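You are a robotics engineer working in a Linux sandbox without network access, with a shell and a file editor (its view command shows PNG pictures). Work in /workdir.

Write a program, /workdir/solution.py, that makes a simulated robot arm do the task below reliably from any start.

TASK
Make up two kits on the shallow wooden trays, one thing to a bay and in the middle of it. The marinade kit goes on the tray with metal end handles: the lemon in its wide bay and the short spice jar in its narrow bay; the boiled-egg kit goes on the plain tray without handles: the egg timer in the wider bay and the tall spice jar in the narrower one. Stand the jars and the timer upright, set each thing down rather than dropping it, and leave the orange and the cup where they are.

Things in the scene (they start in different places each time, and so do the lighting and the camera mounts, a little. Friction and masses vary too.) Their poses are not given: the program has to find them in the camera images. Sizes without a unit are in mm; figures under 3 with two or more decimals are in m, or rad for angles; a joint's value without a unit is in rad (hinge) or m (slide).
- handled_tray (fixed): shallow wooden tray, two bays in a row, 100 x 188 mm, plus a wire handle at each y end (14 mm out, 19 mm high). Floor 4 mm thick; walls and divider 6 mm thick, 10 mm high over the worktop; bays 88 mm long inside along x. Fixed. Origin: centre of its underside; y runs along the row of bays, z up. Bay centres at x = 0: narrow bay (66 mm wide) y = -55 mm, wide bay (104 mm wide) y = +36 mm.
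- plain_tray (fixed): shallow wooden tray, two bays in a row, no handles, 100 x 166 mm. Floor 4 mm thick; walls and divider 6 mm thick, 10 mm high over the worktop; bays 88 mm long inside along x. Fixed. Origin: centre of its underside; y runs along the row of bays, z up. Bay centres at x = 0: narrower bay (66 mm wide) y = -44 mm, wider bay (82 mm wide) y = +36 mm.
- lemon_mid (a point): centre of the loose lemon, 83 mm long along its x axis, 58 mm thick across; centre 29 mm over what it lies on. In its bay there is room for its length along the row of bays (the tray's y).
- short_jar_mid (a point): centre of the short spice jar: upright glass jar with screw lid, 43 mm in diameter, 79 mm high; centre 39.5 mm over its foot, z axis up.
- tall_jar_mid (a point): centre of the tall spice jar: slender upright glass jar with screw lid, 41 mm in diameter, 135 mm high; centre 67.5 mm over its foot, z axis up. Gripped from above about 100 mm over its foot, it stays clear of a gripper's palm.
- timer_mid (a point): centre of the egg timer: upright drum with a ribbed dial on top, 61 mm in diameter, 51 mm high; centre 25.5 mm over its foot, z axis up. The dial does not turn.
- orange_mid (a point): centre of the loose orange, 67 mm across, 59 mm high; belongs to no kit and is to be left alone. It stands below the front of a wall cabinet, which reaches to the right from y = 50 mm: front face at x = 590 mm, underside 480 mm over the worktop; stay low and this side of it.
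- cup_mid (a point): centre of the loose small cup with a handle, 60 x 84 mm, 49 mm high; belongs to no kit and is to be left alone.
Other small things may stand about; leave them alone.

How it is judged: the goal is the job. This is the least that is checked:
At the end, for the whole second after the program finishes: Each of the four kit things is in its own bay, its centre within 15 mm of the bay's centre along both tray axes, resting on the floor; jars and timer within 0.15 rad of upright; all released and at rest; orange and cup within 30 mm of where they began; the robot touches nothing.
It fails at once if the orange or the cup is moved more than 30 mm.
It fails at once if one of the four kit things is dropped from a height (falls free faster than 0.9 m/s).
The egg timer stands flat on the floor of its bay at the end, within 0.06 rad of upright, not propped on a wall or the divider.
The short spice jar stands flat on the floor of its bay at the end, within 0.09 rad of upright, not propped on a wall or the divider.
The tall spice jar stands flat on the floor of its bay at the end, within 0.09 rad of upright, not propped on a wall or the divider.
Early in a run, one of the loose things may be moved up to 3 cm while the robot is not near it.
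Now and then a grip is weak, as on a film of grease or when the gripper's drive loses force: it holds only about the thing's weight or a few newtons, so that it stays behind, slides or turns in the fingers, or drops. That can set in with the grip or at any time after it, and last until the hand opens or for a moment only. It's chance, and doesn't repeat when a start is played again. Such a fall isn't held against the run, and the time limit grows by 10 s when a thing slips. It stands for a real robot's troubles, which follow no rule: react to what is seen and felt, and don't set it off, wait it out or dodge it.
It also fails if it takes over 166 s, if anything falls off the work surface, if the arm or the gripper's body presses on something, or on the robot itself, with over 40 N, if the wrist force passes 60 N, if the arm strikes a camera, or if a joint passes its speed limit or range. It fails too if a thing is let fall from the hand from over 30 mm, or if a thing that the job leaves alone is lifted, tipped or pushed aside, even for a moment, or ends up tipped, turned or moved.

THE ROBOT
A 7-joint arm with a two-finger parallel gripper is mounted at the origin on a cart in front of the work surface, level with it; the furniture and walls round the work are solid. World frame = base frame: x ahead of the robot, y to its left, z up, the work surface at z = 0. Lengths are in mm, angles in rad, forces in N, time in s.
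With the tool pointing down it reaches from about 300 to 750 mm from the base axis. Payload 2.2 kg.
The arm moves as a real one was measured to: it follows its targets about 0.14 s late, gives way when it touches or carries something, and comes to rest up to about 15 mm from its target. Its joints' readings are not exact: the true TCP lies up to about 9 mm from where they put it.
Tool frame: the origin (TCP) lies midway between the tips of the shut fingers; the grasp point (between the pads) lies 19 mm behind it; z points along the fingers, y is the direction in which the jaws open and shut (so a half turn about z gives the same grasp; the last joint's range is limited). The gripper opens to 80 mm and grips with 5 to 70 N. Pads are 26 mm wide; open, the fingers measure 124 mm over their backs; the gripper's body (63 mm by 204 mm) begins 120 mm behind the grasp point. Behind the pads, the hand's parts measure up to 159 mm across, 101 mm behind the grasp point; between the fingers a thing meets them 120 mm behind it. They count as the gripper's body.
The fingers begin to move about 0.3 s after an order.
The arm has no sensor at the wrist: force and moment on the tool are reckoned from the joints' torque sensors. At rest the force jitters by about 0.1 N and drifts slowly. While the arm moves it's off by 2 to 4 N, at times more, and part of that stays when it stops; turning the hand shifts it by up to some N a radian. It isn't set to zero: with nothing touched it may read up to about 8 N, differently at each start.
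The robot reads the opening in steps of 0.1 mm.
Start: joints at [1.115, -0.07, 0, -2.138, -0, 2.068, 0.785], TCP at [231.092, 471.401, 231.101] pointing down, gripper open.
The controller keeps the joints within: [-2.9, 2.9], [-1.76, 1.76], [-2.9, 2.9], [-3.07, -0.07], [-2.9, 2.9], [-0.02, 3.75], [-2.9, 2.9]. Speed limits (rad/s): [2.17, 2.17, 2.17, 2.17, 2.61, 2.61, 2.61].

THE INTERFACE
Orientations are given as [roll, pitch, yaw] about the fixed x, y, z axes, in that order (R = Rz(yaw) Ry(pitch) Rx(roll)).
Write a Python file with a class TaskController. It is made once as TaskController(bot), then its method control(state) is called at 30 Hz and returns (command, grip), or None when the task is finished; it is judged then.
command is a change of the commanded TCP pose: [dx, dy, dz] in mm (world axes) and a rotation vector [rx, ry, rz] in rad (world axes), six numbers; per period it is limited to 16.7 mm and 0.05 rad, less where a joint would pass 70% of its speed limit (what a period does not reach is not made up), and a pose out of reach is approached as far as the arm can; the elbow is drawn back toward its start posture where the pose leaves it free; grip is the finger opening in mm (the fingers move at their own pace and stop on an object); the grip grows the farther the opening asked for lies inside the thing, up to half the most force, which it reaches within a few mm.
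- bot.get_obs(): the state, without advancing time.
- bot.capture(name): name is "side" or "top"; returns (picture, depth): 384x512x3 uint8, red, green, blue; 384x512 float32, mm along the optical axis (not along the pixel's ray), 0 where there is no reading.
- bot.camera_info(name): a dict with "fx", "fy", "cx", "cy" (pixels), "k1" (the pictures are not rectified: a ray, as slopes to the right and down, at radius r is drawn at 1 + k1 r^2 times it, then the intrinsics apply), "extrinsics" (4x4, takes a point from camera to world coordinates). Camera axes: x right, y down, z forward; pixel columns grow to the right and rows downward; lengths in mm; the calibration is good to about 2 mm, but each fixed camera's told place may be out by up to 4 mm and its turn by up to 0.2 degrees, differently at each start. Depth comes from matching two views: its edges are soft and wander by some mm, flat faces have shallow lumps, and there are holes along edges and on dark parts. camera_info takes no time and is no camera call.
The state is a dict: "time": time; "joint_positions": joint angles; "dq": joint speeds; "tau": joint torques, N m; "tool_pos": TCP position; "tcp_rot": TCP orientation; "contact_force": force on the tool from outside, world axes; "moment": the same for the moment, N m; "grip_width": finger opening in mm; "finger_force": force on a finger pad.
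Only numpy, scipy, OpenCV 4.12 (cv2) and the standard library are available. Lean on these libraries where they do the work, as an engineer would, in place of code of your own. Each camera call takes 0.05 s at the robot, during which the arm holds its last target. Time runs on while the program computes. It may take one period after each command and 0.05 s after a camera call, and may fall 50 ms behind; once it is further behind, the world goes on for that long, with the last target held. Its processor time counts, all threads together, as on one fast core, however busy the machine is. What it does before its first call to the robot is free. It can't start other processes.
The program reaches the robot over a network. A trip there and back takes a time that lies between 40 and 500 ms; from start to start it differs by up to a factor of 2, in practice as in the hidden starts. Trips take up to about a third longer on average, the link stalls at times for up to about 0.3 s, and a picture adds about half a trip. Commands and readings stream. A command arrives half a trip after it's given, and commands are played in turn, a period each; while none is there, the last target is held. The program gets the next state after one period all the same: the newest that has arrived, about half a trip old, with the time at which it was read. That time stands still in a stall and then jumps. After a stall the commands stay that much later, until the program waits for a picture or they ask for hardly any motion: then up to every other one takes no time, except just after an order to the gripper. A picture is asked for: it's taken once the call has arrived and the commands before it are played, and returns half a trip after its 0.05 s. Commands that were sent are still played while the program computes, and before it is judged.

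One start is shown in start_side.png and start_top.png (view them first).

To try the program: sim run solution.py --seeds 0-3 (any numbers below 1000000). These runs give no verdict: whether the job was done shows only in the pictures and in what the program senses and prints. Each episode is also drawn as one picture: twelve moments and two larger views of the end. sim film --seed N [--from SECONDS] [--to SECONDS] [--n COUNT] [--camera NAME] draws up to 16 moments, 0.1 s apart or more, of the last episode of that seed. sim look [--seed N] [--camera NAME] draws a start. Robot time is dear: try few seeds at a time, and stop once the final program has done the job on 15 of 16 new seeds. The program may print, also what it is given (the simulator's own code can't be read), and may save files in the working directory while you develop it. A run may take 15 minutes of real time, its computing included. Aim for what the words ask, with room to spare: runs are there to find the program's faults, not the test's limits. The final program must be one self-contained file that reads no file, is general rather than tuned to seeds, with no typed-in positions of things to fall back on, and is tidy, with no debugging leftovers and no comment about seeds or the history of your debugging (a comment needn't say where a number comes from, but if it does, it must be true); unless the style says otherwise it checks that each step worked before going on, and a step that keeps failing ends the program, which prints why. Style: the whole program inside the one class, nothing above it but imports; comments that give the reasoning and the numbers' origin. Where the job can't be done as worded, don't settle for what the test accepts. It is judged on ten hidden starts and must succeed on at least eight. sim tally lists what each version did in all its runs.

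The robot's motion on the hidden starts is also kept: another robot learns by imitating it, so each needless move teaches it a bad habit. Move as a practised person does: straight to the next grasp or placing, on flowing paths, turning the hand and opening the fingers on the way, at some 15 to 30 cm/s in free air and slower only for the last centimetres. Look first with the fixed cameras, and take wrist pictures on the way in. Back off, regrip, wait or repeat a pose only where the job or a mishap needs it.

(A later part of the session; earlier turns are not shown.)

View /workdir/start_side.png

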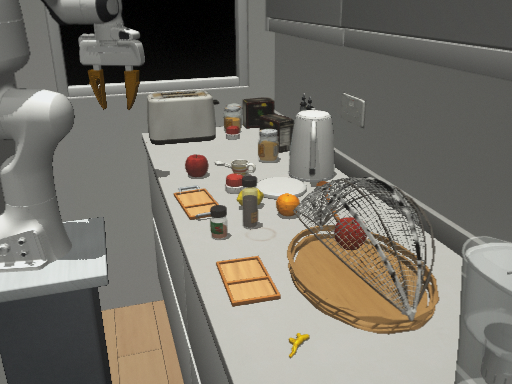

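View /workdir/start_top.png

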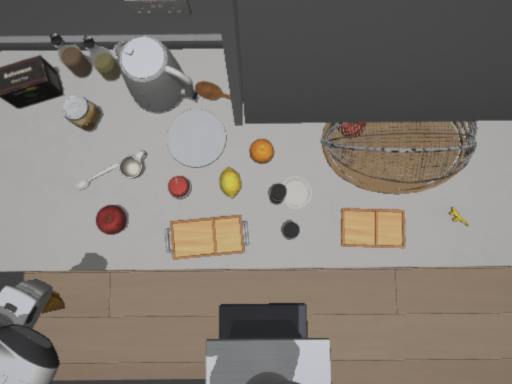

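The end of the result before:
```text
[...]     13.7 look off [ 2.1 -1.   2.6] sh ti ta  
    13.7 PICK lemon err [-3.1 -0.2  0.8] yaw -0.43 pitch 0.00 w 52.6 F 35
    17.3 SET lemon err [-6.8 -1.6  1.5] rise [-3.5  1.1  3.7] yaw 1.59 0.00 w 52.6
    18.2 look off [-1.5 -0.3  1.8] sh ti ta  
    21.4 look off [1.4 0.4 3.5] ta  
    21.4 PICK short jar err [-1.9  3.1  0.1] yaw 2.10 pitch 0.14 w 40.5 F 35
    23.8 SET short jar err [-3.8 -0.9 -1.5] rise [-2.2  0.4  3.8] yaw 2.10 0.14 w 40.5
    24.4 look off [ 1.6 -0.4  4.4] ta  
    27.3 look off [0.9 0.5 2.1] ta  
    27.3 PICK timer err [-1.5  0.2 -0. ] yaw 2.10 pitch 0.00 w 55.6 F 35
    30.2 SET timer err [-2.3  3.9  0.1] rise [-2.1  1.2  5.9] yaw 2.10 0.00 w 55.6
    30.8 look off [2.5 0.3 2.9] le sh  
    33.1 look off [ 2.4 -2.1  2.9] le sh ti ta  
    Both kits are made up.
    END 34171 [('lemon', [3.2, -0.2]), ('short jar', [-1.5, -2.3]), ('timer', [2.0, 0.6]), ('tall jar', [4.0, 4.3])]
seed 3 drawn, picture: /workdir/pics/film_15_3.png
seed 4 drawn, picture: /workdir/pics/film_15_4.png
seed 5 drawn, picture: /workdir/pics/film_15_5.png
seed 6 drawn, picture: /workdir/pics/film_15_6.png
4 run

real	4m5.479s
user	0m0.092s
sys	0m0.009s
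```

```bash
cd /workdir; cat > an7.py <<'E'
import numpy as np, pickle, glob, sys
np.set_printoptions(precision=1,suppress=True,linewidth=220,sign=' ')
for key in sys.argv[1:]:
    d=pickle.load(open(f'data/r{key}.pkl','rb')); L=d['log']; print(key)
    P=np.array([l[0]['tool_pos'] for l in L])
    for i,n,pic,st,held in d['pics'][1:]:
        if not held: continue
        tg=L[i-1][1]; a=np.arctan2(tg[1],tg[0]); A=np.array([[np.cos(a),np.sin(a)],[-np.sin(a),np.cos(a)]])
        k='set ' if L[i-1][3]>50 else 'pick'; z=st['tool_pos'][2]; o=''
        for h in (55,40,25,12,5,1):
            j=i-1
            while j>0 and P[j,2]<z+h: j-=1
            o+=' %2d:%5.1f %5.1f |'%(h,*(A@(P[j]-tg[:3])[:2]))
        print(k,'%-10s'%held,o,'end',A@(st['tool_pos']-tg[:3])[:2],'droop',A@(tg-L[i-1][2])[:2])
E
python3 an7.py 35748 35926 33305 34171; python3 tr.py 33305 19.5 21 2 | cut -c1-30,125-; python3 tr.py 34171 7.8 10 2;python3 tr.py 34171
```

View /workdir/pics/a.png

```text
35748
pick timer       55: -6.3  -3.2 | 40: -6.1  -1.9 | 25: -6.7   0.7 | 12: -7.2   1.8 |  5: -4.8   2.2 |  1: -4.0   2.1 | end [ 0.3  1.1] droop [-6.5 -0.8]
set  timer       55: 23.4 -219.6 | 40: -6.3  -2.5 | 25: -5.5  -0.3 | 12: -6.5  -1.2 |  5: -7.6  -1.6 |  1: -6.1  -1.9 | end [ 0.  -1.4] droop [-7.3 -0.4]
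pick tall jar    55: -7.1   1.5 | 40: -5.2   1.4 | 25: -3.6   1.6 | 12: -1.8   1.6 |  5: -0.5   1.0 |  1: -0.1   0.7 | end [ 1.1 -0.6] droop [-2.8  1.5]
set  tall jar    55:  9.1   5.0 | 40:  0.3   4.3 | 25: -2.9   4.2 | 12: -3.1   3.7 |  5: -2.0   2.6 |  1: -1.3   1.6 | end [-0.7  0.8] droop [-2.7  4.6]
pick short jar   55: -9.5   0.7 | 40: -8.7   0.6 | 25: -8.5   0.5 | 12: -7.7   0.7 |  5: -7.2   0.9 |  1: -7.2   0.9 | end [-1.7  0.4] droop [-3.3  2. ]
set  short jar   55:-21.9  10.0 | 40:-14.3   1.1 | 25:-10.5  -2.1 | 12: -9.5  -1.0 |  5: -9.4   0.5 |  1: -7.0   0.9 | end [-0.7  1.9] droop [-8.5  0. ]
pick lemon       55: -1.6  -1.7 | 40: -2.3  -1.1 | 25: -3.0   0.2 | 12: -3.7  -0.3 |  5: -4.0  -0.4 |  1: -4.0  -0.3 | end [-4.2  0. ] droop [-2.  0.]
set  lemon       55:-21.4  21.7 | 40:-12.5   8.0 | 25: -9.3   2.9 | 12: -8.8   1.7 |  5: -8.1   1.4 |  1: -3.2   0.5 | end [-0.1 -0.4] droop [-7.5  1. ]
35926
pick lemon       55: -7.5  -4.1 | 40: -5.7  -1.3 | 25: -5.0  -1.3 | 12: -5.0  -1.3 |  5: -4.3  -0.4 |  1: -4.3  -0.4 | end [-1.   1.3] droop [-5.8 -2.4]
set  lemon       55: 47.2   1.1 | 40: 14.9   2.7 | 25:  0.8   3.1 | 12: -1.9   3.0 |  5: -2.0   2.5 |  1: -2.1   1.8 | end [-2.   1.8] droop [-1.9  3.5]
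pick short jar   55: -8.3   1.3 | 40: -7.6   1.3 | 25: -7.1   1.2 | 12: -6.7   1.3 |  5: -4.5   1.2 |  1: -2.8   1.0 | end [ 0.3  0.5] droop [-5.8  2.3]
set  short jar   55: 66.1 -13.2 | 40: 22.2  -4.8 | 25:  5.8  -2.0 | 12: -2.8  -1.0 |  5: -2.0  -0.7 |  1: -1.8  -0.5 | end [-1.6 -0.3] droop [-2.8  0.4]
pick tall jar    55: -6.9  -2.3 | 40: -5.2  -0.9 | 25: -2.8   0.7 | 12: -0.8   0.9 |  5:  0.2   0.6 |  1:  0.4   0.3 | end [ 1.2 -0.3] droop [-2.1 -0.2]
set  tall jar    55:-15.7  13.5 | 40:-12.3   1.0 | 25:-11.1  -2.4 | 12: -9.8  -2.2 |  5: -9.0  -0.1 |  1: -7.6   1.0 | end [-0.7  1. ] droop [-8.7 -0.2]
pick timer       55: -3.1   1.7 | 40: -3.6   1.4 | 25: -3.6   0.4 | 12: -4.1  -1.3 |  5: -4.1  -2.1 |  1: -4.0  -1.6 | end [-2.7 -0.4] droop [-2.9  0.7]
set  timer       55: -1.3   0.5 | 40: -1.1  -0.2 | 25: -0.7  -0.7 | 12: -0.6  -0.7 |  5: -0.7  -0.4 |  1: -0.7  -0.2 | end [-0.5 -0.2] droop [-3.1 -0. ]
33305
pick short jar   55: -5.0  -1.1 | 40: -3.8  -1.3 | 25: -3.1  -0.1 | 12: -2.9   0.2 |  5: -2.6   0.3 |  1: -2.5   0.4 | end [-1.2  1.3] droop [-3.8 -1.3]
set  short jar   55:-18.0   4.8 | 40:-13.4   2.5 | 25:-10.3   1.1 | 12: -9.1   0.9 |  5: -8.9   0.9 |  1: -4.9   0.4 | end [ 0.4  1.8] droop [-8.5  0.7]
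pick tall jar    55: -1.5  -2.6 | 40: -2.3  -2.4 | 25: -2.5  -2.2 | 12: -1.8  -1.8 |  5: -0.4  -1.0 |  1: -0.2  -0.8 | end [ 0.3 -0. ] droop [-1.5 -1.4]
set  tall jar    55: -1.5 -19.0 | 40: -3.1  -4.4 | 25: -3.8  -1.2 | 12: -3.6  -1.1 |  5: -2.9  -0.9 |  1: -1.2   0.4 | end [-0.7  0.7] droop [-3.4 -0.3]
pick timer       55: -9.9  -1.8 | 40: -9.6  -2.0 | 25: -9.5  -1.1 | 12: -8.4   0.4 |  5: -3.7   1.1 |  1: -3.7   1.1 | end [-0.   0.8] droop [-6.9 -0.9]
set  timer       55: -0.6  -0.9 | 40:  0.8  -0.3 | 25:  1.1   0.6 | 12:  0.7   1.2 |  5:  0.1   1.1 |  1: -0.1   0.9 | end [-0.1  0.9] droop [-1.7 -1.9]
pick lemon       55: -8.1  -0.5 | 40: -7.8  -0.6 | 25: -7.1  -0.5 | 12: -5.1  -0.2 |  5: -3.3  -0.0 |  1: -2.0   0.1 | end [ 0.  -0.2] droop [-6.6 -0.7]
set  lemon       55: -9.0  19.3 | 40: -6.2   1.1 | 25: -6.3  -2.2 | 12: -7.2  -0.0 |  5: -7.6   1.3 |  1: -6.4   2.1 | end [-0.6  1.6] droop [-6.6  0.7]
34171
pick tall jar    55: -2.3  -5.0 | 40: -0.1  -2.6 | 25:  0.2  -1.6 | 12:  0.6  -1.0 |  5:  1.5   0.0 |  1:  1.6   0.2 | end [ 1.6  0.3] droop [-1.4 -1.9]
set  tall jar    55:-23.4  11.3 | 40:-14.7   1.2 | 25:-11.2  -1.9 | 12: -9.7  -1.4 |  5: -9.4  -0.0 |  1: -8.8   0.6 | end [-1.6  1.6] droop [-8.8  0.3]
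pick lemon       55: -2.4  -2.2 | 40: -3.0  -0.7 | 25: -3.1   0.1 | 12: -4.0  -0.3 |  5: -4.2  -0.3 |  1: -4.2  -0.3 | end [-4.2  0.7] droop [-1.7 -0.4]
set  lemon       55:-18.5 -18.5 | 40:-11.9  -5.0 | 25: -9.6   0.0 | 12: -8.9   1.4 |  5: -8.6   0.8 |  1: -8.3   0.5 | end [ 1.3 -0.9] droop [-7.3  0.7]
pick short jar   55:-13.4   8.8 | 40: -7.6   3.7 | 25: -8.2   4.2 | 12: -6.8   5.0 |  5: -6.8   5.0 |  1: -6.8   5.0 | end [-2.4  2.3] droop [-4.7  2. ]
set  short jar   55: 10.5  -4.8 | 40: -0.1   0.0 | 25: -4.1   0.7 | 12: -3.8   1.3 |  5: -4.0   1.0 |  1: -3.7   0.0 | end [-3.5 -0.4] droop [-5.2  2.4]
pick timer       55:-11.4   1.7 | 40:-10.1   1.7 | 25: -9.9   1.7 | 12: -8.4   1.7 |  5: -7.4   1.5 |  1: -7.4   1.5 | end [-1.8  0.4] droop [-4.8 -0.1]
set  timer       55: -7.2  33.1 | 40: -2.8   0.7 | 25: -2.7  -3.0 | 12: -3.5  -0.8 |  5: -4.0   0.9 |  1: -3.8   2.2 | end [-3.4  2.3] droop [-4.3 -0.2]
19.73 [544.9 -11.9  12.8] droo00002 55.7 34.7
19.81 [544.9 -11.8  20. ] droo00000002 55.3 17.9
19.88 [544.9 -11.8  30.6] droo00000002 55.4 16.5
19.95 [544.8 -11.5  44.8] droo00000002 55.4 16.4
20.00 [544.2 -10.3  62.4] droo00000002 55.4 16.4
20.04 [542.4  -7.1  80.7] droo00000002 55.4 16.4
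20.15 [539.5  -1.9  98.4] droo00000002 55.2 16.4
20.22 [535.5   5.4 115.1] droo00000000002 53.8 34.8
20.24 [530.3  14.7 130.4] droo00000000002 53.8 34.8
20.35 [524.1  25.9 143.9] droo00000002 53.8 34.8
20.42 [516.9  38.8 155.3] droo00000002 53.8 34.8
20.47 [508.8  53.2 164. ] droo00000000002 53.8 34.8
20.53 [500.2  68.7 169.7] droo00002 53.8 34.9
20.58 [491.1  84.8 172.1] droo00002 53.8 34.9
20.68 [482.  101.1 172.4] droo00000002 53.8 34.9
20.74 [472.9 117.4 172.1] droo00000002 53.8 34.9
20.82 [463.8 133.7 171.6] droo00000002 53.8 34.9
20.87 [455.2 149.  170.9] droo00000002 53.8 34.9
20.94 [447.8 162.2 170. ] droo00000002 53.8 34.9
7.83 [ 447.4 -322.2  105.7] droop [ 0.   0.  -0.6] err [-16.3  83.2  49.2] tilt [-2.5 -4.2 -5.9] F [-0.8  4.  -1.7] 16.400000000000002 38.7 34.9
7.91 [ 447.4 -323.1   99.3] droop [ 0.   0.  -0.6] err [-15.7  65.4  52.8] tilt [-3.7 -6.1 -5.8] F [-1.5  1.4 -0.9] 16.400000000000002 38.7 34.9
7.94 [ 447.5 -323.4   94. ] droop [ 0.   0.  -0.6] err [-15.1  57.6  56. ] tilt [-4.2 -6.6 -5.9] F [-0.9  2.   0.4] 16.400000000000002 38.7 34.9
7.99 [ 447.4 -323.5   89.7] droop [ 0.   0.  -0.6] err [-14.2  45.9  56.2] tilt [-4.7 -6.3 -6.1] F [-0.9  1.3 -1.1] 16.400000000000002 38.7 34.9
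8.11 [ 447.4 -323.5   86.1] droop [ 0.   0.  -0.6] err [-12.4  22.7  45.8] tilt [-2.9 -1.5 -7.3] F [ 0.3 -0.4 -0.5] 16.400000000000002 38.7 34.9
8.18 [ 447.4 -323.6   83.2] droop [ 0.   0.  -0.6] err [-11.6  12.6  37.6] tilt [ 0.5  3.6 -7.7] F [ 0.4  0.6 -1.1] 16.400000000000002 38.7 34.9
8.22 [ 447.4 -323.6   80.9] droop [ 0.   0.  -0.6] err [-11.1   8.9  33.7] tilt [ 2.9  6.5 -7.6] F [-0.2  0.3 -1.9] 16.400000000000002 38.7 34.9
8.31 [ 447.4 -323.6   78.8] droop [-0.9  0.6 -0.7] err [-10.2   5.   23.7] tilt [ 8.1 11.4 -7. ] F [ 0.2  1.6 -3.2] 16.400000000000002 38.7 34.9
8.37 [ 447.4 -323.6   76.8] droop [-2.7  1.6 -0.8] err [-9.5  4.3 18.4] tilt [11.2 13.9 -6.3] F [-0.9  1.2 -2.1] 16.400000000000002 38.7 34.9
8.43 [ 447.4 -323.6   74.8] droop [-4.4  2.3 -0.8] err [-8.7  4.6 13.7] tilt [14.  15.7 -5.3] F [-0.4  2.8 -1.4] 16.400000000000002 38.7 34.9
8.51 [ 447.4 -323.6   73.4] droop [-5.4  3.1 -0.8] err [-8.   5.2  9.6] tilt [16.  16.6 -4.2] F [ 0.   2.3 -1.4] 16.400000000000002 38.7 34.9
8.57 [ 447.4 -323.6   72.4] droop [-6.   3.7 -0.8] err [-7.5  5.6  7.7] tilt [16.6 16.7 -3.4] F [-0.9  3.1 -0.6] 16.400000000000002 38.7 34.9
8.64 [ 447.4 -323.6   71.7] droop [-6.3  4.3 -1.2] err [-7.   5.7  6. ] tilt [16.5 16.5 -2.9] F [-0.8  3.6 -1.6] 16.400000000000002 38.7 34.9
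8.71 [ 447.4 -323.6   70.9] droop [-6.6  4.7 -1.7] err [-6.6  5.5  5.4] tilt [15.8 15.8 -3. ] F [-0.9  2.9 -0.8] 16.400000000000002 38.7 34.9
8.78 [ 447.4 -323.6   70.1] droop [-6.9  5.1 -2.2] err [-6.   5.1  5.4] tilt [14.9 14.8 -3.5] F [-4.   4.5  6.8] 16.400000000000002 38.6 34.9
8.82 [ 447.4 -323.6   69.3] droop [-7.   5.3 -2.4] err [-5.2  4.7  6.3] tilt [13.3 13.8 -3.8] F [-1.5  2.2 -0.8] 16.400000000000002 38.6 34.9
8.87 [ 447.4 -323.6   74.5] droop [-7.   5.4 -2.4] err [-4.5  4.3  1. ] tilt [12.4 13.3 -4. ] F [-5.2  3.6  8.3] 69.0 38.6 34.9
8.98 [ 447.4 -323.6   74.5] droop [-7.   5.4 -2.4] err [-3.8  3.9  1.1] tilt [12.7 10.3 -5.1] F [-3.7  4.6  3. ] 69.0 38.6 34.9
9.04 [ 447.4 -323.6   74.5] droop [-7.   5.4 -2.4] err [-3.7  3.7  1.1] tilt [12.6  8.9 -6. ] F [-4.5  5.5  5.7] 69.0 38.6 34.9
9.63 [ 447.4 -323.6   75.4] droop [-6.8  5.7 -2.2] err [1.  2.  0.8] tilt [ 8.5  1.1 -7.2] F [0.1 0.7 0.1] 80.0 48.7 0.0
9.71 [ 447.4 -323.6   78.5] droop [-6.4  6.1 -1.6] err [ 2.   1.7 -1.6] tilt [ 6.8  1.3 -6.6] F [-0.9  1.9  0.3] 80.0 56.0 0.0
9.78 [ 447.4 -323.6   85.6] droop [-5.9  6.3 -1.1] err [ 2.5  1.5 -8.3] tilt [ 5.8  1.4 -6.3] F [-0.7  1.4 -0.1] 80.0 62.6 0.0
9.81 [ 447.5 -323.6   94.6] droop [-5.4  6.5 -0.7] err [  2.7   1.4 -17.2] tilt [ 5.4  1.4 -6.3] F [-0.8  1.8 -0.2] 80.0 65.7 0.0
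9.90 [ 447.5 -323.5  103.7] droop [-5.   6.6 -0.4] err [  2.8   1.3 -26.2] tilt [ 5.1  1.4 -6.2] F [-1.1  2.  -0.3] 80.0 68.5 0.0
9.97 [ 447.5 -323.5  112.8] droop [-4.7  6.7 -0.3] err [  2.9   1.3 -35.3] tilt [ 5.   0.8 -6.3] F [-1.2  2.8 -0.6] 80.0 68.9 0.0
```

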